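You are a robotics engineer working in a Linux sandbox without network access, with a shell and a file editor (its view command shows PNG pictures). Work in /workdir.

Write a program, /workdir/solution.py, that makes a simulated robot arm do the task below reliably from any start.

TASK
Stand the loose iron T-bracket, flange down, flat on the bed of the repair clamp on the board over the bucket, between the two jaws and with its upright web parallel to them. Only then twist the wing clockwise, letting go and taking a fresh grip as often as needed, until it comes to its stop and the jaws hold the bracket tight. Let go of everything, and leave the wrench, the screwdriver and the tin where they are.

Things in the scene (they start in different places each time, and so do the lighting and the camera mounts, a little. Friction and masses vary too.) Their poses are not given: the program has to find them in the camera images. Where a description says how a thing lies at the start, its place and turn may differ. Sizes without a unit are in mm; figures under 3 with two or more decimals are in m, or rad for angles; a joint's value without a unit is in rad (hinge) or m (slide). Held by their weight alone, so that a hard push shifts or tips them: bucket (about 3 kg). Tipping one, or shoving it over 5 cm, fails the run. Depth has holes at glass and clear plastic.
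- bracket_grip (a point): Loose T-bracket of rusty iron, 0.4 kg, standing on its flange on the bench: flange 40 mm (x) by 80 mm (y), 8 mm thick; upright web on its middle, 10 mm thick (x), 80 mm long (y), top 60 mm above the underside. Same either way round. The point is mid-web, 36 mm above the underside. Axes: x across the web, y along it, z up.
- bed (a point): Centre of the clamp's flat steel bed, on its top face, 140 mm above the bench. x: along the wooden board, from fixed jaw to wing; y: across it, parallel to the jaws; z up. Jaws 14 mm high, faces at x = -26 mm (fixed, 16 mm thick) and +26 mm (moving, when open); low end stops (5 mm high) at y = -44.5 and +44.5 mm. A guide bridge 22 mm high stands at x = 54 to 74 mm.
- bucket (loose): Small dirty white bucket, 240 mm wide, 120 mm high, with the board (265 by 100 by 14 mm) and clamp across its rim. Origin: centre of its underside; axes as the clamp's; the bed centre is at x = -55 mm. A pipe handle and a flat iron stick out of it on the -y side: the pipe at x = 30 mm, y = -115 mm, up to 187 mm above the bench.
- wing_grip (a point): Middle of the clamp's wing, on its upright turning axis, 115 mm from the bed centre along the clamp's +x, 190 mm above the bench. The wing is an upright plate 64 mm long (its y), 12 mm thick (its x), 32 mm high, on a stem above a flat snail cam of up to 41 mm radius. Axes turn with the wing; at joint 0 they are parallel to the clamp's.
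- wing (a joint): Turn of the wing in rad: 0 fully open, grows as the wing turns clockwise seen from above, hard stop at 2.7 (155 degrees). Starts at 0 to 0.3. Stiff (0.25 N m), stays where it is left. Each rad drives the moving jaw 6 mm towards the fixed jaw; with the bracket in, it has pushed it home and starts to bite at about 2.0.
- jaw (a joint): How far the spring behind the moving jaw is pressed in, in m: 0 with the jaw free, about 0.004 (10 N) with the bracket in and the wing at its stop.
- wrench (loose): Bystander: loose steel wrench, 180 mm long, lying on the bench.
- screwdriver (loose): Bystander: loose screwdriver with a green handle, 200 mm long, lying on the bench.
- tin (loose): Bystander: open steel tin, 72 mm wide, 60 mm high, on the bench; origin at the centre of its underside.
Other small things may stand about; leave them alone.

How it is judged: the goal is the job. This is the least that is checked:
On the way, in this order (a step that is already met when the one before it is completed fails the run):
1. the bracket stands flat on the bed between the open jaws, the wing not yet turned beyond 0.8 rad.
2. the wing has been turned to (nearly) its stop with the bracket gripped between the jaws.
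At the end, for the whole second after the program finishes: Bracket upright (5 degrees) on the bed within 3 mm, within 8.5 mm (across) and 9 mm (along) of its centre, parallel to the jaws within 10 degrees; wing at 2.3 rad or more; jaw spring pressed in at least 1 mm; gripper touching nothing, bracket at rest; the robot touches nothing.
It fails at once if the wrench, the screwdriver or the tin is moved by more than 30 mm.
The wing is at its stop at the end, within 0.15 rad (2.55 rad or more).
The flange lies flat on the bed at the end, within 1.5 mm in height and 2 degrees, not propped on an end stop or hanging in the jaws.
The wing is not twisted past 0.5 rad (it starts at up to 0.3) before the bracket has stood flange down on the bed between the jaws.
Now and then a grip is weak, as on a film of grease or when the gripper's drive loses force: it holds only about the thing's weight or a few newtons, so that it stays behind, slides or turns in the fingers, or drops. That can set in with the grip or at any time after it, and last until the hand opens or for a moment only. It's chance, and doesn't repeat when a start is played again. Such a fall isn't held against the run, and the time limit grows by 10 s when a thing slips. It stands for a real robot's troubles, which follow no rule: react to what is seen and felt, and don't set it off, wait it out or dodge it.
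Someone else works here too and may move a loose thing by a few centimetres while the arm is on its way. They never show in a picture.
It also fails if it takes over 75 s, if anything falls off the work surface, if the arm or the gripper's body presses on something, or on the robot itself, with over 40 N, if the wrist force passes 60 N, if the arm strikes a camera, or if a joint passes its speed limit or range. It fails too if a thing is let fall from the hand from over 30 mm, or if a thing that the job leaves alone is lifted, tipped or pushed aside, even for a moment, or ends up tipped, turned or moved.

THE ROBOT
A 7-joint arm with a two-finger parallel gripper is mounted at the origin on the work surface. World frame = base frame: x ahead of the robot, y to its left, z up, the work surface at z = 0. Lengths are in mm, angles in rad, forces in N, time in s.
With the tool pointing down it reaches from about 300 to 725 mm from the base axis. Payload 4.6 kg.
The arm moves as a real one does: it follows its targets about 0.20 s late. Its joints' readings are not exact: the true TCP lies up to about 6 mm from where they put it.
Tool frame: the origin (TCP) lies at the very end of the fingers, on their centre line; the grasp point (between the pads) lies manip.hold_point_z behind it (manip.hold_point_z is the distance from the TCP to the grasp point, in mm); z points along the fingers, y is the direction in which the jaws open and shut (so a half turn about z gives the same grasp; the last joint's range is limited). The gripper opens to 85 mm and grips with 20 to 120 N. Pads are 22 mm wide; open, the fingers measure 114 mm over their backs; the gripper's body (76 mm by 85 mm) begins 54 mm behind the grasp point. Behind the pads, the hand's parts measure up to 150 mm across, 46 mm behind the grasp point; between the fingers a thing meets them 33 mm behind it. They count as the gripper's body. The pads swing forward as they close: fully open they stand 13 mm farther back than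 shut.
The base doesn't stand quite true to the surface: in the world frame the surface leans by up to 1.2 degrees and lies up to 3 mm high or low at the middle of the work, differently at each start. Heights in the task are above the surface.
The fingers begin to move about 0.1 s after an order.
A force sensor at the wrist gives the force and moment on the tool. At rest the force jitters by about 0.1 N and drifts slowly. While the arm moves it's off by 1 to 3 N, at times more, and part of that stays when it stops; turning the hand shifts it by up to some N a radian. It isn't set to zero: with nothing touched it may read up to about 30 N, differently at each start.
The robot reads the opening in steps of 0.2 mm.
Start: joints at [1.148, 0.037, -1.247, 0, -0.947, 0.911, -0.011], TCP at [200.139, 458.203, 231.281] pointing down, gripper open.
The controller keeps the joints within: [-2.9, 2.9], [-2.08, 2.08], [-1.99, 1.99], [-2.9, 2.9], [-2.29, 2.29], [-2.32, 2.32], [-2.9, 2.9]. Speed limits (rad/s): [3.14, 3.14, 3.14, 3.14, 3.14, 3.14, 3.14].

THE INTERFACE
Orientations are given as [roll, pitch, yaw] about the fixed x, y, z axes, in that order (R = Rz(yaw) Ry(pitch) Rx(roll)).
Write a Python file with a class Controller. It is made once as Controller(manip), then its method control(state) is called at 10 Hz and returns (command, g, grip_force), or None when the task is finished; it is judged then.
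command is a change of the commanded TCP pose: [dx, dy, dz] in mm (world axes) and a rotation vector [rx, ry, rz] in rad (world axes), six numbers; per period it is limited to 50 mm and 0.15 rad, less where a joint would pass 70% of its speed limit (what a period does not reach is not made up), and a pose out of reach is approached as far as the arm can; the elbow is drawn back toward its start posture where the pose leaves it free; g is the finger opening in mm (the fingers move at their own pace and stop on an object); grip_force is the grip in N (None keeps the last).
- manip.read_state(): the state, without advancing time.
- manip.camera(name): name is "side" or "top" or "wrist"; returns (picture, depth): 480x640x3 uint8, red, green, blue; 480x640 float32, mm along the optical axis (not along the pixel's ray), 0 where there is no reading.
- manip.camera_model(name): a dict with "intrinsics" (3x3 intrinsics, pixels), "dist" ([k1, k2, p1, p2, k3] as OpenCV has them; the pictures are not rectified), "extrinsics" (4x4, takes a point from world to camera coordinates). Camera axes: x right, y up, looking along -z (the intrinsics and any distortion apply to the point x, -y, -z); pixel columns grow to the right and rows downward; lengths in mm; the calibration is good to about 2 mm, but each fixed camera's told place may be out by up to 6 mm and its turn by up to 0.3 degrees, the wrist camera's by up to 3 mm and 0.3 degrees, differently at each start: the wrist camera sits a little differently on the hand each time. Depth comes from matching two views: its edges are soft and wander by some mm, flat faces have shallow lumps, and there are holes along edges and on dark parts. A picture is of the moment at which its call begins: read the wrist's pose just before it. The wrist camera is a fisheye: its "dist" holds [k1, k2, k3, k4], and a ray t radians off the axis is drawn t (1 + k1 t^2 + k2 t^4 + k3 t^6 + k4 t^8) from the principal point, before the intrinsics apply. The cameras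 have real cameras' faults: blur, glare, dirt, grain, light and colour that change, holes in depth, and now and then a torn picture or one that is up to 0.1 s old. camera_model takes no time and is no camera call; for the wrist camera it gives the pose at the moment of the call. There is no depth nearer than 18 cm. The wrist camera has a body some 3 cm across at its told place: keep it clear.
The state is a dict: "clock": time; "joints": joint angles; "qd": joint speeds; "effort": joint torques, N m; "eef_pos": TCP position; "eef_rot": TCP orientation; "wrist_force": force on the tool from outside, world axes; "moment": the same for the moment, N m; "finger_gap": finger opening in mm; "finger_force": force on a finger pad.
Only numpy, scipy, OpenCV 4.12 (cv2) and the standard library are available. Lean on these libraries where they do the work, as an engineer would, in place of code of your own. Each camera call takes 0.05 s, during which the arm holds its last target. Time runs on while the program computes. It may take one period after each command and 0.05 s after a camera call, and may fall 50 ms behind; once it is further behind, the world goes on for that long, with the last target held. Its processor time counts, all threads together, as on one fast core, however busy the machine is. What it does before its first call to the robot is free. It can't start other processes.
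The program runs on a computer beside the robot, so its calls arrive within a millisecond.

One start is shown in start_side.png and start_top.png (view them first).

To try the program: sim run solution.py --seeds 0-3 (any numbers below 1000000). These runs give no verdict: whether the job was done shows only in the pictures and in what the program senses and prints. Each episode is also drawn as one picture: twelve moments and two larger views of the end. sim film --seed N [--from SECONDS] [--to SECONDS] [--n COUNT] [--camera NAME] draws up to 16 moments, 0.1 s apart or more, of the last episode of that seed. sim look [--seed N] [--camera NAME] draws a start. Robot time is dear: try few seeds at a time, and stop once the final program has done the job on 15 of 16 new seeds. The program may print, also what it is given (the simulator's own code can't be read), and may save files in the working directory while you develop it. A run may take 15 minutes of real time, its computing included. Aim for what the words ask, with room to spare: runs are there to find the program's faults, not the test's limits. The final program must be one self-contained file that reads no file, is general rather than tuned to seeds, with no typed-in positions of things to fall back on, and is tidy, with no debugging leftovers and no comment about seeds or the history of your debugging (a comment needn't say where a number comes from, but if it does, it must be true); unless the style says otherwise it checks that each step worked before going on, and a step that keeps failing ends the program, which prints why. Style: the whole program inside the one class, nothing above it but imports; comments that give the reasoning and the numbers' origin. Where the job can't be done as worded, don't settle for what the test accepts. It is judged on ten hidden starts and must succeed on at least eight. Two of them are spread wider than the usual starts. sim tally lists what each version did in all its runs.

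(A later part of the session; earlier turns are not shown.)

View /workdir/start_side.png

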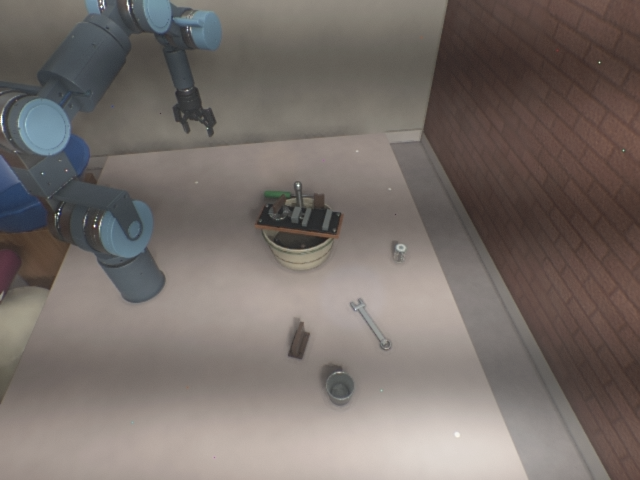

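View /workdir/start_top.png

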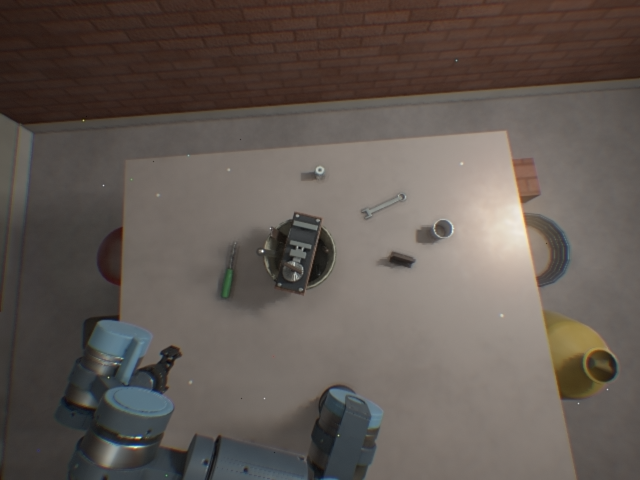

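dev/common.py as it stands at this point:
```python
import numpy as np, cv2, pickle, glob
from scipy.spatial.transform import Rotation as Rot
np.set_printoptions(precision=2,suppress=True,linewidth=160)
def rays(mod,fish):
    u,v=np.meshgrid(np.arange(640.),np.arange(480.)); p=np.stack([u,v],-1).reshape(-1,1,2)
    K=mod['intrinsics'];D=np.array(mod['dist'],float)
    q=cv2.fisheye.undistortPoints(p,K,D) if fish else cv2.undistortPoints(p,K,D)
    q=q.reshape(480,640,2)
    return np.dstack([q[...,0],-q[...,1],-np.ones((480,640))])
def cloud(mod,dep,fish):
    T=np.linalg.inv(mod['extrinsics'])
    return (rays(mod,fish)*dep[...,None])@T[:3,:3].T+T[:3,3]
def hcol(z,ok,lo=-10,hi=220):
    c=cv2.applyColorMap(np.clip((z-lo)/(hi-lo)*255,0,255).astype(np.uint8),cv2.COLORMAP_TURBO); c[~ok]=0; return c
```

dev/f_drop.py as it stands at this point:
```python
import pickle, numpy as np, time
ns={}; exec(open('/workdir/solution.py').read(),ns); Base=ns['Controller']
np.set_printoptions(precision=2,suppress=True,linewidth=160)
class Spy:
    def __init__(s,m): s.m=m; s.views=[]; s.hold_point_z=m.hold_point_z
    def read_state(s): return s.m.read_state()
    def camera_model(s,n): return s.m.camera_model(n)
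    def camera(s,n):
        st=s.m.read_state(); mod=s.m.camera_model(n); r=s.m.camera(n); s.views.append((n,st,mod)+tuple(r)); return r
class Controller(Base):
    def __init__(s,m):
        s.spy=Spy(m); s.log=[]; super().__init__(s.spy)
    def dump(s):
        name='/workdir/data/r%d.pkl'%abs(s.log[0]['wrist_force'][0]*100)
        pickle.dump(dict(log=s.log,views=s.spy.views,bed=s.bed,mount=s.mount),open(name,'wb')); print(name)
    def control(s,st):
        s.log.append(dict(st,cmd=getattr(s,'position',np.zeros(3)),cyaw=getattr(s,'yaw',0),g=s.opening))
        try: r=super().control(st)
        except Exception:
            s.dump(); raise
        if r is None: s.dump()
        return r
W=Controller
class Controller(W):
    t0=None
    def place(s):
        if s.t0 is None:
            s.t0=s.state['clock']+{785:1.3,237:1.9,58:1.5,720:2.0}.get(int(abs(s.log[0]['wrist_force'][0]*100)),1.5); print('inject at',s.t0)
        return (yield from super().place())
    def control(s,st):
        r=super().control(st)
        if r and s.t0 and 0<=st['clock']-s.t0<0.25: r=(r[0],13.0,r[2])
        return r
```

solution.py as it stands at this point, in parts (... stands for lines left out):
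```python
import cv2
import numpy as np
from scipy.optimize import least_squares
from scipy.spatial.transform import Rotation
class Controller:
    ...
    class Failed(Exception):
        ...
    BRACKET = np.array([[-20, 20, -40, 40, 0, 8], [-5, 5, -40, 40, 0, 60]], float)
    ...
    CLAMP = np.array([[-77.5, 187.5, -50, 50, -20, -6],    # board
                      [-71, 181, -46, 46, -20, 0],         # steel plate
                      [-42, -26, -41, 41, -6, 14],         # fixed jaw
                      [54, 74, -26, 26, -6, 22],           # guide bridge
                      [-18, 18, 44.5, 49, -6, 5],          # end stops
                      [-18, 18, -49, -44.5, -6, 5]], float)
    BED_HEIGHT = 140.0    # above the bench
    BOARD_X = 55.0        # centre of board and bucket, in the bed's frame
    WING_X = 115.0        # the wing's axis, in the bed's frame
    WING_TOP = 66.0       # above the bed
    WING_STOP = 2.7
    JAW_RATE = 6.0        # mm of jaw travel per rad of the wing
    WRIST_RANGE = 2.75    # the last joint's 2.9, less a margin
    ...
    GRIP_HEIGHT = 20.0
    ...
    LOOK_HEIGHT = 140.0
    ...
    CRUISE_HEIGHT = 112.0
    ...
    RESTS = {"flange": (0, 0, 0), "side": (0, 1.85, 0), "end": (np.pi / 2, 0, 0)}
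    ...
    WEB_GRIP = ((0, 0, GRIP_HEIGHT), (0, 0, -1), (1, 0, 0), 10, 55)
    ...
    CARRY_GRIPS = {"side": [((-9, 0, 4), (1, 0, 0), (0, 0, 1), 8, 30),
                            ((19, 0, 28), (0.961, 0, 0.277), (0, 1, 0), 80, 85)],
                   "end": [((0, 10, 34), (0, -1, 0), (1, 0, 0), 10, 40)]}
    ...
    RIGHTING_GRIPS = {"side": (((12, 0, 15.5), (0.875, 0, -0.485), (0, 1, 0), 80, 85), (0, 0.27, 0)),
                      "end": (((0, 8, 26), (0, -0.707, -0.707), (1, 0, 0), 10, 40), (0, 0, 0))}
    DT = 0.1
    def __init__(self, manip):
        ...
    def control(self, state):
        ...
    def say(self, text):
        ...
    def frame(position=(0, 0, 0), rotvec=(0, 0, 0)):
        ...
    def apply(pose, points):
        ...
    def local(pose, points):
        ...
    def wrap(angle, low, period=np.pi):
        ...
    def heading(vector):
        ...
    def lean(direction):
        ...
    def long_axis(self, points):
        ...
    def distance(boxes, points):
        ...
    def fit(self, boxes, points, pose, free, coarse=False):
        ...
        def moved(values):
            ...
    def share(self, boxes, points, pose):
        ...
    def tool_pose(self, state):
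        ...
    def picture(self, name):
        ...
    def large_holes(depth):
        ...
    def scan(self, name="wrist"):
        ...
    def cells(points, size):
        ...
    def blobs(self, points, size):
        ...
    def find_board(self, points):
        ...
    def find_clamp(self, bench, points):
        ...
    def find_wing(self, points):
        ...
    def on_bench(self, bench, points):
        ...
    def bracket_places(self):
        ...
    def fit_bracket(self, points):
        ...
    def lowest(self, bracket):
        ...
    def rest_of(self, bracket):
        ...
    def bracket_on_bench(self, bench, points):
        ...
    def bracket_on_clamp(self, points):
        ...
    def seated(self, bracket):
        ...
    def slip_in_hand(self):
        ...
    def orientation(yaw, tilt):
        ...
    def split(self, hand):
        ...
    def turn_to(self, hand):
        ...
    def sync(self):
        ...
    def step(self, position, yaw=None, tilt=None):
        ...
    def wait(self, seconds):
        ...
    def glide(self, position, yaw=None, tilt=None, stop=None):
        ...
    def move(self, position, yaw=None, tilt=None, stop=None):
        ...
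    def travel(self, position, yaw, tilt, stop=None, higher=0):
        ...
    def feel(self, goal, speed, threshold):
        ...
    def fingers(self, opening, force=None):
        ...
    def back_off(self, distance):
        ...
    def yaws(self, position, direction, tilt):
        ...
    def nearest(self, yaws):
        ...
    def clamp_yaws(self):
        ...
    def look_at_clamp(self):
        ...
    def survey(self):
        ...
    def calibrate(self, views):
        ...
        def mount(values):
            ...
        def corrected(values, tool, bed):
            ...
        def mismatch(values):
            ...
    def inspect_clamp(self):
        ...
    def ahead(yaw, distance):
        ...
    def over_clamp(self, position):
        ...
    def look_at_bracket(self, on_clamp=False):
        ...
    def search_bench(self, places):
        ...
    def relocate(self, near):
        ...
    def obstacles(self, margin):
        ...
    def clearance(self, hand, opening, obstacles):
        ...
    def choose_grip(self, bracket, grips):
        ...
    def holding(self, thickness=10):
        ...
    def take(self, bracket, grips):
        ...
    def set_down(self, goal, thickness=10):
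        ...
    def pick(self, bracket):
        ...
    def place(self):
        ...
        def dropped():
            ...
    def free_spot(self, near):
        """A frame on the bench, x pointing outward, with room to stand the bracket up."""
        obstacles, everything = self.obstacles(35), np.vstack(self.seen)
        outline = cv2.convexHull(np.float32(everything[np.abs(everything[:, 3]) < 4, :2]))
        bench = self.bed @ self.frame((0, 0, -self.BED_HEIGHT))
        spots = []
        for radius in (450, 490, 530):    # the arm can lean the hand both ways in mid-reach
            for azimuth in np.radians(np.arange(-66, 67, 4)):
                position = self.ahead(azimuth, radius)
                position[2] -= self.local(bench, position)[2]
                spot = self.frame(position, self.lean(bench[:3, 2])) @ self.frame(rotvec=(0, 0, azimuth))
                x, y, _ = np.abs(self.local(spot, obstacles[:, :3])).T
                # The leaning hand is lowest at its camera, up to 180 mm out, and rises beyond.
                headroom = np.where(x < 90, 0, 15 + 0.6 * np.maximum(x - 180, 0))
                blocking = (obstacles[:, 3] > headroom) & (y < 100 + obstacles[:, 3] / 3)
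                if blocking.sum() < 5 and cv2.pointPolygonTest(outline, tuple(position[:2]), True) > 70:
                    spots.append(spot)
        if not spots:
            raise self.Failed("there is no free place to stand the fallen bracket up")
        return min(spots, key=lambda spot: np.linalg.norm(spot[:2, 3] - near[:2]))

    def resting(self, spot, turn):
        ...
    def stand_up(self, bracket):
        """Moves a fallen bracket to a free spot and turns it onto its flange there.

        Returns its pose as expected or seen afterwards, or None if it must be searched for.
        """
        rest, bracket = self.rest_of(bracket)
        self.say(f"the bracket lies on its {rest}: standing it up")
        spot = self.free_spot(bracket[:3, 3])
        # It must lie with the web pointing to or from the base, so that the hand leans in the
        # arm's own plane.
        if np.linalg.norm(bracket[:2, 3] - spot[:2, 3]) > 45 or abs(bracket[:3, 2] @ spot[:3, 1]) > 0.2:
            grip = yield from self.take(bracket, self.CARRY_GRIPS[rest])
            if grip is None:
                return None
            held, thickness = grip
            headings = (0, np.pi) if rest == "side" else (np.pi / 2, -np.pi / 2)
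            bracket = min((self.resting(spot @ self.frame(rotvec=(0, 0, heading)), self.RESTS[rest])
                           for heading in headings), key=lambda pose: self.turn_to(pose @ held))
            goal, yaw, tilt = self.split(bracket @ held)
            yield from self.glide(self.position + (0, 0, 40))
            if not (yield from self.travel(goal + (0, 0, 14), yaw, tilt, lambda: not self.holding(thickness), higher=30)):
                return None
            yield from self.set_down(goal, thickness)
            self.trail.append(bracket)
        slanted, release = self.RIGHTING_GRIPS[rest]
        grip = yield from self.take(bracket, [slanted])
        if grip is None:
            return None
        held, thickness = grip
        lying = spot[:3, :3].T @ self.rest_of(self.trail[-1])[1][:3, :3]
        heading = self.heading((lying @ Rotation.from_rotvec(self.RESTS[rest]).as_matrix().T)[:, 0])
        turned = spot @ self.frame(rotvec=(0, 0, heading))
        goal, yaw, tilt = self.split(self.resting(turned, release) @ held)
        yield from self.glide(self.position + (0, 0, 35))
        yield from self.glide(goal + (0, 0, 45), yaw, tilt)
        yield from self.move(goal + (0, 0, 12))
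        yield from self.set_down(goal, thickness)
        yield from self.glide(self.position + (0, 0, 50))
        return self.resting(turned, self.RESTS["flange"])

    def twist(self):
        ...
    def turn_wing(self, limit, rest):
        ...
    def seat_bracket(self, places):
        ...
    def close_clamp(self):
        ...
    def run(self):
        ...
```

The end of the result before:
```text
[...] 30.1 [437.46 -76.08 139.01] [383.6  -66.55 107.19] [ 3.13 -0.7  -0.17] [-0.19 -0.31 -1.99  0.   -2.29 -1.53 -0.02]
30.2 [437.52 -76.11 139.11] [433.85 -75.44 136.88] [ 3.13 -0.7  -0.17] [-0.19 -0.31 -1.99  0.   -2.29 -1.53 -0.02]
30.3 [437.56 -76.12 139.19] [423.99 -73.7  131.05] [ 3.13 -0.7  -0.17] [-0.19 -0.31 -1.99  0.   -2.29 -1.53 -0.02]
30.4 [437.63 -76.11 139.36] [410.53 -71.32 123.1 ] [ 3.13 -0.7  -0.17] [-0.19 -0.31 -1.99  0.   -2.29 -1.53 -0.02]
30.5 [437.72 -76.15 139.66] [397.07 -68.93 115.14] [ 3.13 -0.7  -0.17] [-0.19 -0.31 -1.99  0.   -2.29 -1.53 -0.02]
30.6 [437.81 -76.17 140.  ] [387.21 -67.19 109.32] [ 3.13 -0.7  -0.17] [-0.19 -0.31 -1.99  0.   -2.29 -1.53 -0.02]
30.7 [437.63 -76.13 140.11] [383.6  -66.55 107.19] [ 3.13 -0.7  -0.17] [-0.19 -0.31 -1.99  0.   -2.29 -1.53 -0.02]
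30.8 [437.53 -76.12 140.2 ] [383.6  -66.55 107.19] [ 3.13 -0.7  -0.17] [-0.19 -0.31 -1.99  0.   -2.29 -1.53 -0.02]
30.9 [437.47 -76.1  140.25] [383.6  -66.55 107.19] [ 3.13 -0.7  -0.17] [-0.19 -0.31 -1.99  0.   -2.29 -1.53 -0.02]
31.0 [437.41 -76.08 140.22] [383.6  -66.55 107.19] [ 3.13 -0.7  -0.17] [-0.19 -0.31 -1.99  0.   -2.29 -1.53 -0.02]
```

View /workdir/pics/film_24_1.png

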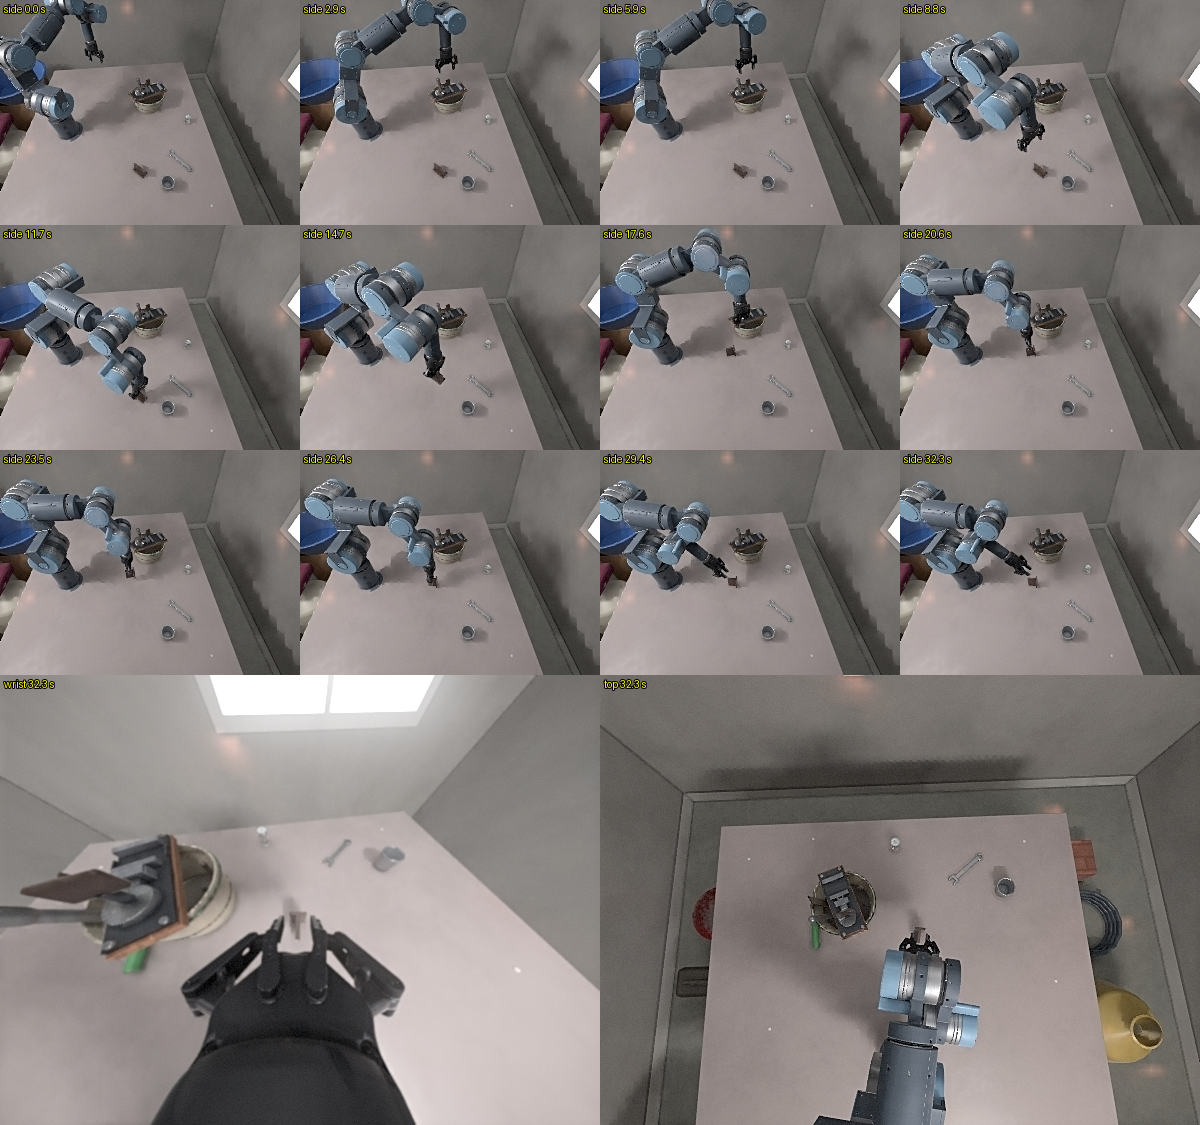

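```bash
cd /workdir/dev; cat > kin.py <<'E'
from common import *
from scipy.optimize import least_squares
Q=[];P=[]
for f in glob.glob('../data/r*.pkl'):
    for s in pickle.load(open(f,'rb'))['log']:
        if abs(s['joints'][3])<0.02: Q.append(s['joints']);P.append(s['eef_pos'])
Q=np.array(Q);P=np.array(P)
def ang(q): return np.cumsum(q*[1,-1,-1,1],-1)
A=ang(Q[:,[1,2,4,5]]); w=P[:,2]+1j*np.hypot(P[:,0],P[:,1])
M=np.c_[np.ones(len(A)),np.exp(1j*A)]; c=np.linalg.lstsq(M,w,rcond=None)[0]; print(c,np.abs(M@c-w).max())
lim=np.array([2.08,1.99,2.29,2.32])
for lean in(-45,-35,35,45):
  for back in (0,85):
    out=[]
    for r in range(350,800,30):
        th=np.pi+np.radians(lean); tgt=15+1j*r-back*np.exp(1j*th)
        best=None
        for q2 in np.arange(-1.5,2,.02):
            w2=tgt-c[4]*np.exp(1j*th)-c[0]-c[1]*np.exp(1j*q2); D=abs(w2);a,b=abs(c[2]),abs(c[3])
            k=(D*D+a*a-b*b)/(2*a*D)
            if abs(k)>1: continue
            for sg in(1,-1):
                a2=np.angle(w2)+sg*np.arccos(k)-np.angle(c[2]); a3=np.angle((w2-c[2]*np.exp(1j*a2))/c[3])
                q=np.array([q2,q2-a2,a2-a3,th-a3]); q=(q+np.pi)%(2*np.pi)-np.pi
                m=(lim-abs(q)).min()
                if q[1]<0.3 and q[2]<0 and(best is None or m>best):best=m
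        out.append(np.nan if best is None else best)
    print(lean,back,np.array(out))
print(list(range(350,800,30)))
E
python3 kin.py
```

```text
[295.6 +0.38j 277.17+0.04j 395.77-0.12j 139.46+0.09j 367.85+0.26j] 0.285563559027671
-45 0 [-0.54 -0.44 -0.33 -0.22 -0.11 -0.01  0.09  0.18  0.27  0.35  0.43  0.51  0.59  0.67  0.76]
-45 85 [-0.7  -0.62 -0.52 -0.42 -0.31 -0.21 -0.1   0.    0.09  0.19  0.28  0.36  0.44  0.52  0.6 ]
-35 0 [-0.37 -0.26 -0.15 -0.04  0.06  0.15  0.24  0.33  0.41  0.48  0.57  0.64  0.73  0.82  0.89]
-35 85 [-0.41 -0.33 -0.24 -0.14 -0.05  0.05  0.13  0.22  0.3   0.38  0.47  0.55  0.62  0.7   0.78]
35 0 [0.9  0.98 1.06 1.17 1.18 1.08 0.95 0.8  0.48  nan  nan  nan  nan  nan  nan]
35 85 [1.06 1.16 1.17 1.1  0.98 0.8  0.49  nan  nan  nan  nan  nan  nan  nan  nan]
45 0 [1.03 1.14 1.13 1.03 0.92 0.76 0.51  nan  nan  nan  nan  nan  nan  nan  nan]
45 85 [1.11 1.04 0.9  0.72 0.43  nan  nan  nan  nan  nan  nan  nan  nan  nan  nan]
[350, 380, 410, 440, 470, 500, 530, 560, 590, 620, 650, 680, 710, 740, 770]
```

```bash
cd /workdir; python3 - <<'E'
s=open('solution.py').read()
def rep(a,b):
    global s
    assert s.count(a)==1,a
    s=s.replace(a,b)
rep('"""A frame on the bench, x pointing outward, with room to stand the bracket up."""','''"""A frame on the bench with room for the hand to lean both ways along its x axis.

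        That axis lies across the arm: in its own plane the arm can lean the hand 45 degrees
        toward the base only beyond 600 mm, and away from it only within 470 mm.
        """''')
rep("for radius in (450, 490, 530):    # the arm can lean the hand both ways in mid-reach","for radius in (420, 460, 500):")
rep("@ self.frame(rotvec=(0, 0, azimuth))","@ self.frame(rotvec=(0, 0, azimuth + np.pi / 2))")
rep('''up to 180 mm out, and rises beyond.
                headroom = np.where(x < 90, 0, 15 + 0.6 * np.maximum(x - 180, 0))''','''up to 190 mm out, and rises beyond.
                headroom = np.select([x < 90, x < 190], [0, 15], x - 130)''')
rep('''        # It must lie with the web pointing to or from the base, so that the hand leans in the
        # arm's own plane.
''','''        # It must lie on the spot, its web pointing along the spot's x axis.
''')
open('solution.py','w').write(s)
E
sim run dev/f_drop.py --seeds 0,1,3
```

```text
seed 0: stopped at 85.00 s: out of time (85.0 s, 0.76 s of it while the program computed)
  peaks (forces smoothed over 0.04 s; joint_speed as a share of its limit): {'wrist_N': 45.4, 'joint_speed': 0.64}
  printed:
      6.6 s  mount [ 2.54 -1.25 -0.33  0.18] 0.18 [0.96]
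      9.5 s  bracket flange [ 2.4   1.49 -0.24] (0.99, 1877, array([43.17, 83.89, 57.88])) room 15
     13.0 s  in hand -3.6 0.5 34.5
    inject at 14.2917
     14.7 s  the bracket fell from the hand
     15.9 s  wing 0.125 (440, array([113.91,   1.85,  65.1 ])) bed [645.21  87.85 139.32] 157.8 bracket none
     15.9 s  wing 0.118 (454, array([113.62,   1.95,  65.03])) bed [645.03  87.95 139.4 ] 157.7 bracket none
     15.9 s  wing 0.122 (469, array([113.97,   1.19,  65.16])) bed [645.38  87.87 139.35] 158.0 bracket none
     15.9 s  the bracket lies on its side: standing it up
     19.7 s  bracket side [ 4.99 -4.75 -0.28] (1.0, 2987, array([39.35, 83.33, 62.23])) room 15
     20.3 s  bracket side [-0.15  0.68  0.05] (1.0, 3059, array([39.35, 84.2 , 63.61])) room 15
     29.0 s  contact 2.94350201739735
     34.6 s  bracket side [ 2.07  0.83 -0.98] (1.0, 4065, array([31.87, 84.8 , 62.26])) room 15
     43.9 s  contact 17.79540358965572
     53.4 s  the bracket lies on its side: standing it up
     55.7 s  bracket side [-0.06 -0.49 -3.82] (0.99, 3514, array([24.41, 83.52, 64.26])) room 15
     65.2 s  contact 4.240621833170978
     71.4 s  bracket flange [-11.79  -0.64  -2.11] (0.99, 1873, array([41.53, 82.85, 57.82])) room 15
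     72.6 s  bracket flange [0.38 0.5  0.04] (0.98, 1880, array([43.01, 83.  , 57.72])) room 15
     76.2 s  in hand -4.0 0.7 34.5
     79.2 s  bed [ 0.37 -0.18 -0.16] [0.95] in hand -2.9 0.8 34.5
     82.5 s  contact 5.24776840214694
     84.8 s  wing 0.124 (477, array([113.54,   2.17,  65.11])) bed [645.31  89.25 139.78] 158.2 bracket [-0.6  0.8 -0.2] [ 0.3 -0.8  0.9] (1.0, 1697, array([43.67, 83.12, 58.16]))
     84.8 s  the bracket is seated
seed 1: ran (75.33 s, 0.42 s of it while the program computed)
  peaks (forces smoothed over 0.04 s; joint_speed as a share of its limit): {'wrist_N': 25.79, 'joint_speed': 0.5}
  printed:
      6.4 s  mount [ 2.54  1.96 -0.03  0.25] 0.89 [0.96]
     10.3 s  bracket flange [0.95 0.5  0.73] (1.0, 1764, array([42.86, 83.62, 57.87])) room 15
     13.7 s  in hand -2.8 0.5 35.0
    inject at 15.625
     16.1 s  the bracket fell from the hand
     17.0 s  the bracket lies on its side: standing it up
     18.5 s  bracket side [ 0.64 -0.55 -1.26] (1.0, 3049, array([37.57, 83.97, 61.99])) room 15
     26.9 s  contact 3.2904099093440564
     32.5 s  bracket side [ 1.22  1.28 -2.11] (1.0, 4007, array([28.2 , 84.31, 63.95])) room 15
     42.1 s  contact 5.5452378229148245
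     48.3 s  bracket flange [-7.23 -1.37 -1.85] (0.99, 1538, array([41.88, 83.57, 58.25])) room 15
     51.8 s  in hand -2.6 0.3 34.0
     55.0 s  bed [ 0.14 -0.27  0.45] [0.96] in hand -1.8 0.5 34.0
     58.3 s  contact 5.091615474867974
     60.6 s  wing 0.098 (443, array([113.88,   1.21,  65.38])) bed [622.32 220.81 132.14] -159.2 bracket [-1.  -0.4 -0. ] [0.1 0.1 0. ] (1.0, 1631, array([44.4 , 83.94, 57.95]))
     60.6 s  the bracket is seated
     64.3 s  wing shift [-0.1   0.87 -0.22] [0.93]
     71.6 s  felt the wing's stop
     71.6 s  turned to 2.736
     73.9 s  wing 2.695 (479, array([113.16,   1.39,  65.42])) bed [623.42 219.62 132.09] -159.8 bracket [-6.5 -0.6  0.1] [0.2 0.2 0.1] (1.0, 1458, array([26.47, 83.39, 58.  ]))
     73.9 s  done: the wing stands at 2.70 rad with the bracket between the jaws
    /workdir/data/r237.pkl
seed 3: ran (18.87 s, 0.38 s of it while the program computed)
  peaks (forces smoothed over 0.04 s; joint_speed as a share of its limit): {'wrist_N': 13.26, 'joint_speed': 0.44}; upsets: ['bracket was moved 25 mm at 7.6 s']
  printed:
      6.7 s  mount [ 1.12 -0.45 -0.17  0.25] 1.52 [0.95]
      9.7 s  bracket flange [ 0.03  0.74 -0.04] (0.98, 1797, array([42.7 , 83.57, 57.76])) room -7
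     13.2 s  in hand -2.5 0.9 34.0
    inject at 15.175
     15.8 s  bed [-0.15  0.24  0.14] [0.96] in hand inf 0.0 0.0
     16.0 s  the bracket fell from the hand
     17.1 s  wing 0.079 (448, array([113.56,   1.33,  65.22])) bed [606.79  43.61 134.6 ] -176.3 bracket none
     17.1 s  wing 0.081 (442, array([114.05,   1.74,  65.28])) bed [607.18  43.31 134.55] -176.4 bracket none
     17.1 s  wing 0.072 (436, array([113.92,   1.06,  65.26])) bed [607.08  43.25 134.55] -176.5 bracket none
     17.1 s  the bracket lies on its side: standing it up
     17.1 s  giving up: there is no room for the hand at the bracket
    /workdir/data/r720.pkl
seed 0 drawn, picture: /workdir/pics/film_27_0.png
seed 1 drawn, picture: /workdir/pics/film_27_1.png
seed 3 drawn, picture: /workdir/pics/film_27_3.png
3 run
```

View /workdir/pics/film_27_3.png

```bash
cd /workdir; sim film --seed 0 --from 33 --to 48 --n 16 --camera side; cd dev;  python3 - <<'E'
from common import *
d=pickle.load(open('../data/r237.pkl','rb'));L=d['log']
for s in L[::3]:
    if 16<s['clock']<49: print('%.1f'%s['clock'],s['eef_pos'],s['joints'],s['wrist_force']-L[0]['wrist_force'],s['finger_gap'])
E
```

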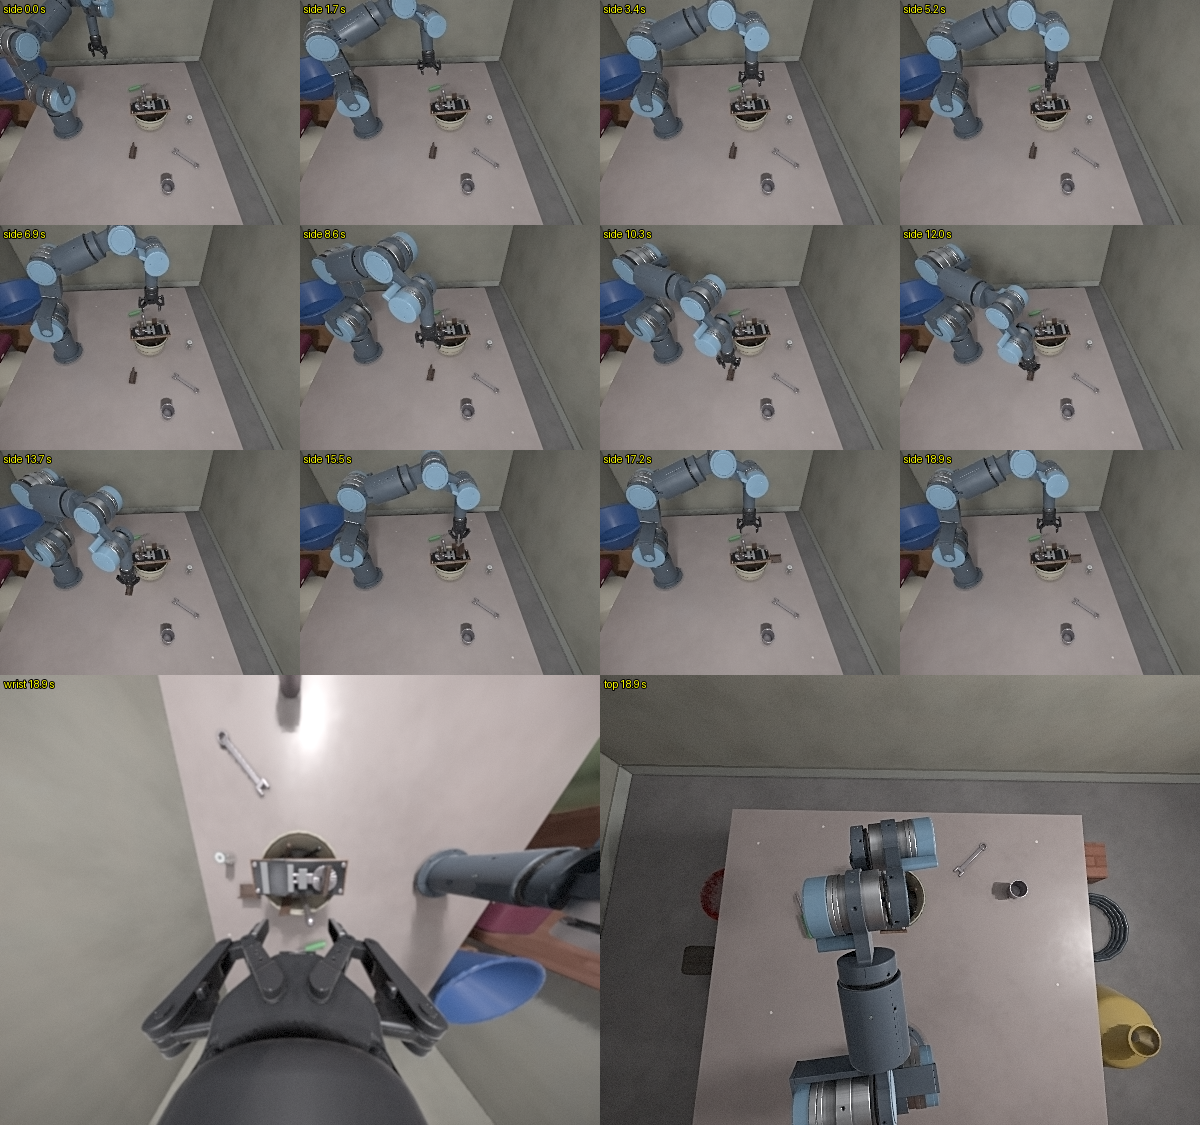

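```text
picture: /workdir/pics/part_2_0.png
16.2 [565.59   1.7  245.28] [-0.    0.28 -0.98 -0.   -0.83  1.07  1.02] [-2.48  4.15  0.46] 0.0
16.5 [561.5   18.35 246.22] [ 0.03  0.27 -0.99 -0.   -0.84  1.07  1.14] [-2.31  1.69 -0.63] 43.19500000000001
16.8 [547.14  -3.23 247.17] [-0.01  0.22 -1.04 -0.01 -0.87  1.04  1.18] [-1.78  0.9   0.04] 84.43400000000001
17.2 [545.51  -5.57 246.75] [-0.01  0.21 -1.04 -0.01 -0.87  1.04  1.19] [-1.68  1.58 -0.06] 84.923
17.5 [538.68 -21.67 224.43] [-0.07  0.13 -1.17  0.02 -0.89  0.93  1.12] [-1.2   2.05  0.18] 43.521
17.8 [517.82 -63.91 161.56] [-0.23 -0.04 -1.48  0.11 -0.92  0.68  0.89] [-2.04  0.83 -0.69] 29.992
18.1 [500.81 -94.3  113.32] [-0.38 -0.14 -1.69  0.2  -0.92  0.52  0.67] [-1.66  0.59 -0.75] 29.992
18.4 [498.97 -99.88 106.28] [-0.41 -0.15 -1.72  0.22 -0.92  0.5   0.63] [-1.75  0.84 -0.39] 29.992
18.8 [500.15 -99.92 103.52] [-0.41 -0.15 -1.72  0.22 -0.91  0.49  0.63] [-2.37  0.57  1.01] 29.992
19.1 [507.15 -95.11  76.81] [-0.39 -0.1  -1.74  0.21 -0.88  0.47  0.65] [-2.1   1.28 -0.89] 29.992
19.4 [510.2  -93.22  65.45] [-0.38 -0.08 -1.75  0.21 -0.87  0.46  0.66] [-2.12  1.05 -0.42] 29.992
19.6 [511.82 -92.37  58.21] [-0.38 -0.07 -1.75  0.21 -0.86  0.45  0.66] [-2.31  0.84 -0.15] 29.992
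19.9 [513.28 -91.59  51.13] [-0.37 -0.06 -1.76  0.21 -0.85  0.44  0.66] [-2.1   0.99 -0.18] 29.992
20.2 [514.96 -90.49  44.22] [-0.37 -0.05 -1.77  0.21 -0.84  0.43  0.66] [-1.86  1.07 -0.19] 29.992
20.6 [516.56 -89.45  37.26] [-0.37 -0.04 -1.77  0.21 -0.83  0.42  0.66] [-2.11  0.77 -0.1 ] 29.992
20.9 [518.16 -88.51  30.3 ] [-0.36 -0.03 -1.78  0.21 -0.82  0.41  0.66] [-2.28  0.72 -0.3 ] 29.992
21.1 [519.42 -87.67  24.45] [-0.36 -0.02 -1.78  0.21 -0.81  0.41  0.66] [-2.05  0.9  -0.73] 29.992
21.4 [519.68 -87.61  23.74] [-0.36 -0.02 -1.78  0.21 -0.81  0.41  0.66] [-2.07  0.96 -0.2 ] 16.626
21.8 [520.01 -87.64  23.89] [-0.36 -0.02 -1.78  0.21 -0.81  0.41  0.66] [-3.87  0.74  5.32] 5.868
22.1 [519.68 -87.28  45.99] [-0.36 -0.04 -1.76  0.21 -0.83  0.44  0.67] [-1.59  0.26 -4.38] 5.868
22.4 [519.63 -87.3   74.1 ] [-0.36 -0.07 -1.72  0.21 -0.86  0.48  0.68] [-2.64  0.3  -5.5 ] 5.868
22.6 [520.71 -87.29 143.96] [-0.36 -0.11 -1.6   0.2  -0.9   0.58  0.71] [-2.79 -0.4  -4.2 ] 5.868
22.9 [520.89 -87.79 233.6 ] [-0.36 -0.12 -1.42  0.2  -0.93  0.73  0.75] [-1.41  1.35 -2.53] 5.868
23.2 [518.47 -90.41 273.47] [-0.37 -0.1  -1.33  0.21 -0.94  0.81  0.75] [-1.96  1.69 -4.35] 5.868
23.6 [ 497.77 -129.06  276.56] [-0.48 -0.05 -1.27  0.24 -0.95  0.89  0.45] [-2.17  0.97 -4.63] 5.868
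23.9 [ 466.88 -185.75  276.42] [-0.63  0.05 -1.17  0.27 -0.95  1.    0.02] [-2.49 -0.99 -4.84] 5.868
24.1 [ 457.97 -203.16  264.52] [-0.68  0.08 -1.16  0.27 -0.95  1.01 -0.12] [-2.06  0.14 -2.57] 5.868
24.4 [ 458.12 -205.09  188.89] [-0.68  0.08 -1.32  0.26 -0.93  0.88 -0.17] [-1.37 -0.41 -3.31] 5.868
24.8 [ 457.87 -205.07   90.58] [-0.67  0.12 -1.49  0.25 -0.89  0.72 -0.22] [-0.54  1.04 -8.02] 5.868
25.1 [ 457.14 -204.73   46.  ] [-0.67  0.16 -1.55  0.25 -0.86  0.66 -0.24] [-2.01  0.16 -5.3 ] 5.868
25.4 [ 457.25 -204.81   41.82] [-0.67  0.16 -1.55  0.25 -0.85  0.65 -0.24] [-1.85 -0.06 -4.76] 5.868
25.6 [ 457.14 -204.75   39.74] [-0.67  0.16 -1.56  0.25 -0.85  0.65 -0.24] [-1.78  0.22 -4.85] 5.868
25.9 [ 457.05 -204.78   35.99] [-0.67  0.17 -1.56  0.25 -0.85  0.64 -0.25] [-1.66  0.39 -4.35] 5.868
26.2 [ 456.99 -204.84   32.17] [-0.67  0.17 -1.56  0.25 -0.84  0.64 -0.25] [-1.45  0.03 -4.96] 5.868
26.6 [ 456.92 -204.91   28.34] [-0.67  0.18 -1.57  0.25 -0.84  0.64 -0.25] [-2.01 -0.15 -4.79] 5.868
26.9 [ 457.38 -204.85   25.37] [-0.67  0.18 -1.57  0.25 -0.84  0.63 -0.25] [-5.81  0.51 18.09] 5.868
27.1 [ 458.04 -204.94   25.37] [-0.67  0.18 -1.57  0.26 -0.84  0.63 -0.25] [-4.1   1.01 13.16] 5.868
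27.4 [ 457.97 -204.93   25.37] [-0.67  0.18 -1.57  0.26 -0.84  0.63 -0.25] [-1.66  0.21 -0.58] 34.230000000000004
27.8 [ 457.2  -204.67   25.6 ] [-0.67  0.18 -1.57  0.25 -0.84  0.63 -0.25] [-1.77  0.13 -0.29] 43.032000000000004
28.1 [ 454.67 -210.58   50.31] [-0.68  0.16 -1.54  0.25 -0.86  0.67 -0.25] [-1.58  0.59 -0.68] 43.032000000000004
28.4 [ 451.69 -218.56   83.07] [-0.7   0.14 -1.49  0.25 -0.88  0.72 -0.25] [-1.22 -0.19 -0.83] 56.235
28.6 [ 451.17 -219.88  130.79] [-0.7   0.11 -1.41  0.25 -0.91  0.79 -0.22] [-2.25 -1.27  0.15] 84.923
28.9 [ 451.69 -220.16  206.64] [-0.71  0.09 -1.27  0.26 -0.94  0.92 -0.19] [-2.24  0.36  0.69] 84.923
29.2 [ 451.19 -219.85  243.54] [-0.71  0.09 -1.19  0.27 -0.94  0.98 -0.17] [-2.04  0.4  -0.23] 84.923
29.6 [ 449.59 -221.95  246.27] [-0.74  0.1  -1.18  0.3  -0.95  0.99 -0.28] [-1.46  0.39 -0.42] 84.923
29.9 [ 446.52 -227.96  246.31] [-0.81  0.13 -1.18  0.36 -0.95  1.01 -0.55] [-0.8  -0.05 -0.28] 84.923
30.1 [ 442.24 -236.58  246.21] [-0.9   0.18 -1.16  0.45 -0.95  1.04 -0.93] [-1.5  -0.39 -0.09] 84.923
30.4 [ 437.56 -246.17  246.24] [-1.    0.24 -1.14  0.54 -0.95  1.08 -1.33] [-0.26 -0.62 -0.7 ] 84.923
30.8 [ 433.31 -254.83  246.33] [-1.07  0.31 -1.12  0.61 -0.95  1.12 -1.68] [-1.53 -0.72 -1.07] 84.923
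31.1 [ 430.22 -260.6   246.47] [-1.11  0.36 -1.1   0.66 -0.95  1.15 -1.92] [-0.42 -0.03 -0.91] 84.923
31.4 [ 429.22 -262.75  244.31] [-1.13  0.37 -1.1   0.67 -0.95  1.16 -2.  ] [-0.36 -0.3   0.76] 84.923
31.6 [ 429.58 -264.1   193.81] [-1.12  0.4  -1.17  0.64 -0.94  1.09 -2.07] [-0.05 -0.96 -0.4 ] 84.923
31.9 [ 429.46 -264.01  109.7 ] [-1.11  0.47 -1.26  0.61 -0.89  1.   -2.17] [-0.68  0.08 -1.37] 84.923
32.2 [ 429.34 -263.31   69.15] [-1.11  0.51 -1.29  0.6  -0.87  0.96 -2.21] [-0.73 -0.64 -0.87] 84.923
32.5 [ 429.42 -263.37   65.47] [-1.11  0.52 -1.3   0.6  -0.86  0.96 -2.22] [-0.43 -0.4  -0.37] 84.923
32.9 [ 432.57 -256.57   56.64] [-1.1   0.52 -1.32  0.6  -0.86  0.94 -2.22] [-0.1  -0.06  0.21] 84.923
33.2 [ 441.07 -240.03   39.2 ] [-1.08  0.53 -1.36  0.61 -0.85  0.9  -2.22] [-0.02 -0.53 -0.57] 84.923
33.5 [ 442.02 -238.65   37.25] [-1.08  0.53 -1.36  0.61 -0.85  0.9  -2.22] [-0.26 -0.57 -0.29] 84.923
33.8 [ 443.64 -235.16   33.47] [-1.07  0.53 -1.37  0.61 -0.85  0.89 -2.22] [-0.05 -0.49 -0.56] 84.923
34.1 [ 445.73 -230.58   28.43] [-1.06  0.53 -1.38  0.62 -0.85  0.88 -2.22] [-0.52 -0.39 -0.78] 84.923
34.4 [ 447.89 -225.99   23.35] [-1.06  0.53 -1.39  0.62 -0.85  0.87 -2.23] [-0.31 -0.64 -1.1 ] 84.923
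34.7 [ 450.02 -221.37   18.24] [-1.05  0.53 -1.4   0.62 -0.84  0.86 -2.23] [-0.31 -0.7  -0.42] 84.923
35.0 [ 452.18 -216.77   13.15] [-1.04  0.53 -1.41  0.62 -0.84  0.85 -2.23] [-0.23 -1.16 -0.22] 84.923
35.3 [ 454.31 -212.17    8.05] [-1.03  0.53 -1.42  0.63 -0.84  0.84 -2.23] [-0.14 -0.44 -0.6 ] 84.923
35.6 [ 456.09 -208.26    3.79] [-1.03  0.53 -1.43  0.63 -0.84  0.83 -2.23] [-0.19 -0.57 -0.37] 84.923
35.9 [ 456.72 -207.45    3.88] [-1.03  0.53 -1.43  0.63 -0.84  0.83 -2.23] [-2.56  0.31  9.23] 77.751
36.2 [ 456.84 -207.47    3.92] [-1.03  0.53 -1.43  0.63 -0.84  0.83 -2.23] [-2.04  0.3   6.97] 77.751
36.5 [ 456.2  -207.2    22.31] [-1.03  0.5  -1.43  0.63 -0.85  0.84 -2.21] [-0.08 -0.19 -4.77] 77.751
36.8 [ 456.79 -208.27   37.98] [-1.03  0.47 -1.42  0.63 -0.86  0.85 -2.19] [-0.74 -0.51 -5.3 ] 77.751
37.1 [ 455.98 -208.56   39.04] [-1.    0.43 -1.44  0.6  -0.87  0.82 -2.16] [-0.26 -0.41 -5.15] 77.751
37.4 [ 455.17 -209.41   40.25] [-0.95  0.36 -1.47  0.53 -0.87  0.77 -2.1 ] [ 0.09  0.42 -4.59] 77.751
37.7 [ 453.92 -210.82   42.1 ] [-0.85  0.26 -1.51  0.43 -0.87  0.72 -2.  ] [-0.48 -0.25 -4.51] 77.751
38.0 [ 451.69 -212.25   44.24] [-0.71  0.18 -1.53  0.27 -0.87  0.66 -1.84] [-0.42 -0.06 -4.9 ] 77.751
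38.3 [ 449.68 -214.93   46.78] [-0.54  0.13 -1.55  0.08 -0.87  0.63 -1.65] [-0.3  -0.44 -4.31] 77.751
38.6 [ 447.97 -218.07   49.48] [-0.35  0.13 -1.54 -0.12 -0.87  0.64 -1.45] [ 0.12  0.04 -4.77] 77.751
38.9 [ 447.36 -221.26   52.79] [-0.18  0.19 -1.52 -0.31 -0.87  0.68 -1.26] [-0.41  0.2  -5.23] 77.751
39.2 [ 447.04 -223.74   55.79] [-0.05  0.28 -1.49 -0.46 -0.87  0.74 -1.12] [-0.35  0.73 -4.29] 77.751
39.5 [ 446.55 -225.54   58.21] [ 0.04  0.37 -1.45 -0.56 -0.87  0.8  -1.03] [ 0.1   0.71 -4.37] 77.751
39.8 [ 445.84 -226.91   59.8 ] [ 0.09  0.44 -1.42 -0.62 -0.87  0.85 -0.98] [ 0.23  1.2  -4.09] 77.751
40.1 [ 445.59 -227.5    60.4 ] [ 0.11  0.47 -1.41 -0.65 -0.87  0.87 -0.95] [ 0.05  0.55 -4.06] 77.751
40.4 [ 446.29 -227.53   42.51] [ 0.12  0.51 -1.41 -0.65 -0.85  0.86 -0.93] [ 0.54  0.31 -4.09] 77.751
40.7 [ 445.74 -227.48   28.91] [ 0.11  0.53 -1.42 -0.65 -0.84  0.85 -0.92] [ 0.31  0.63 -4.4 ] 77.751
41.0 [ 445.74 -227.56   27.33] [ 0.11  0.53 -1.42 -0.65 -0.84  0.85 -0.91] [ 0.56  0.88 -3.99] 77.751
41.3 [ 445.66 -227.55   23.94] [ 0.11  0.54 -1.42 -0.65 -0.84  0.85 -0.91] [ 0.49  0.89 -3.91] 77.751
41.6 [ 445.64 -227.55   20.28] [ 0.11  0.54 -1.42 -0.65 -0.84  0.85 -0.91] [ 0.52  0.71 -4.14] 77.751
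41.9 [ 445.66 -227.55   16.66] [ 0.11  0.55 -1.42 -0.65 -0.83  0.84 -0.9 ] [ 0.5   1.24 -1.09] 77.751
42.2 [ 445.36 -228.01   15.99] [ 0.11  0.55 -1.42 -0.65 -0.83  0.84 -0.9 ] [-0.59  3.31 20.06] 77.751
42.5 [ 445.52 -227.73   15.76] [ 0.11  0.55 -1.42 -0.65 -0.83  0.84 -0.9 ] [0.51 0.61 0.22] 84.923
42.8 [ 445.42 -227.67   16.08] [ 0.11  0.55 -1.42 -0.65 -0.83  0.84 -0.9 ] [0.32 0.29 0.07] 84.923
43.1 [ 454.42 -211.18   34.  ] [ 0.14  0.55 -1.38 -0.64 -0.84  0.88 -0.91] [-0.41  0.81 -0.29] 84.923
43.4 [ 464.74 -190.94   57.77] [ 0.17  0.55 -1.32 -0.63 -0.85  0.93 -0.92] [-0.28  0.28 -0.28] 84.923
43.7 [ 465.72 -189.04   91.39] [ 0.18  0.51 -1.3  -0.64 -0.88  0.97 -0.95] [-0.08  0.14  0.94] 84.923
44.0 [ 465.47 -188.81  118.11] [ 0.18  0.48 -1.28 -0.65 -0.89  0.99 -0.98] [-0.08  0.6  -0.23] 58.517
44.3 [ 466.5  -189.07  181.99] [ 0.19  0.42 -1.21 -0.67 -0.92  1.06 -1.06] [-0.22  1.27  0.55] 54.931
44.6 [ 466.24 -189.16  237.48] [ 0.19  0.39 -1.14 -0.7  -0.94  1.13 -1.13] [0.41 0.99 1.13] 54.931
44.9 [ 464.96 -189.46  246.36] [ 0.18  0.37 -1.13 -0.7  -0.94  1.14 -1.11] [0.4  0.66 0.2 ] 54.931
45.2 [ 464.3  -191.99  247.11] [ 0.15  0.33 -1.13 -0.65 -0.95  1.11 -1.  ] [0.21 1.36 0.44] 54.931
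45.5 [ 462.28 -196.17  247.03] [ 0.08  0.27 -1.14 -0.57 -0.96  1.07 -0.83] [-0.55  0.21  0.85] 54.931
45.8 [ 459.77 -201.35  246.86] [-0.01  0.2  -1.15 -0.46 -0.96  1.02 -0.62] [-0.6   0.21  0.27] 54.931
46.1 [ 457.14 -206.71  246.77] [-0.14  0.14 -1.16 -0.33 -0.97  0.98 -0.41] [-0.1   1.15  0.08] 54.931
46.4 [ 454.89 -211.6   246.88] [-0.26  0.11 -1.16 -0.2  -0.97  0.95 -0.23] [-1.53  1.13 -0.28] 54.931
46.7 [ 452.98 -215.29  247.04] [-0.37  0.09 -1.16 -0.09 -0.97  0.94 -0.09] [-1.24 -0.22 -0.29] 54.931
47.0 [ 452.12 -217.67  246.87] [-0.43  0.08 -1.16 -0.03 -0.97  0.94 -0.01] [-1.66  0.51  0.6 ] 54.931
47.3 [ 452.16 -218.68  234.59] [-0.45  0.08 -1.2  -0.02 -0.97  0.92  0.01] [-2.49  0.31  1.46] 54.931
47.6 [ 452.62 -218.83  171.12] [-0.45  0.07 -1.33 -0.02 -0.95  0.81  0.01] [-1.29  0.15  1.05] 54.931
47.9 [ 451.91 -218.44  113.57] [-0.45  0.09 -1.44 -0.02 -0.92  0.71  0.01] [-1.64  0.27 -0.35] 54.931
48.2 [ 452.13 -218.57  104.41] [-0.45  0.09 -1.46 -0.02 -0.91  0.7   0.01] [-1.24  0.2   0.25] 54.931
48.5 [ 452.08 -218.33  100.53] [-0.45  0.09 -1.46 -0.02 -0.91  0.69  0.01] [-1.59 -0.23  0.83] 54.931
48.9 [ 452.63 -213.32   71.66] [-0.44  0.11 -1.51 -0.01 -0.89  0.65  0.02] [-1.63  0.21  0.43] 54.931
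```

View /workdir/pics/part_2_0.png

```bash
cd /workdir; sim film --seed 0 --from 35.5 --to 45 --n 12 --camera wrist
```

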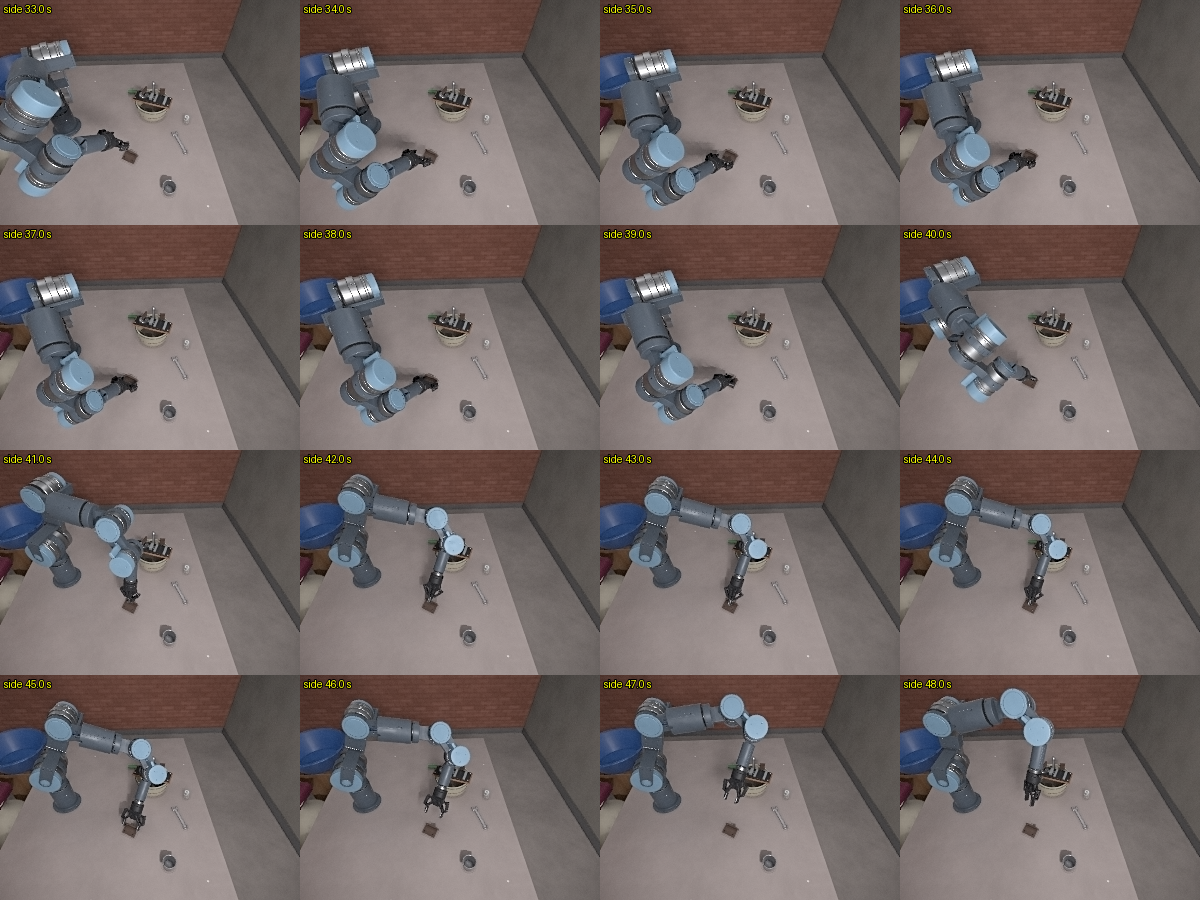

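```text
picture: /workdir/pics/part_3_0.png
```

View /workdir/pics/part_3_0.png

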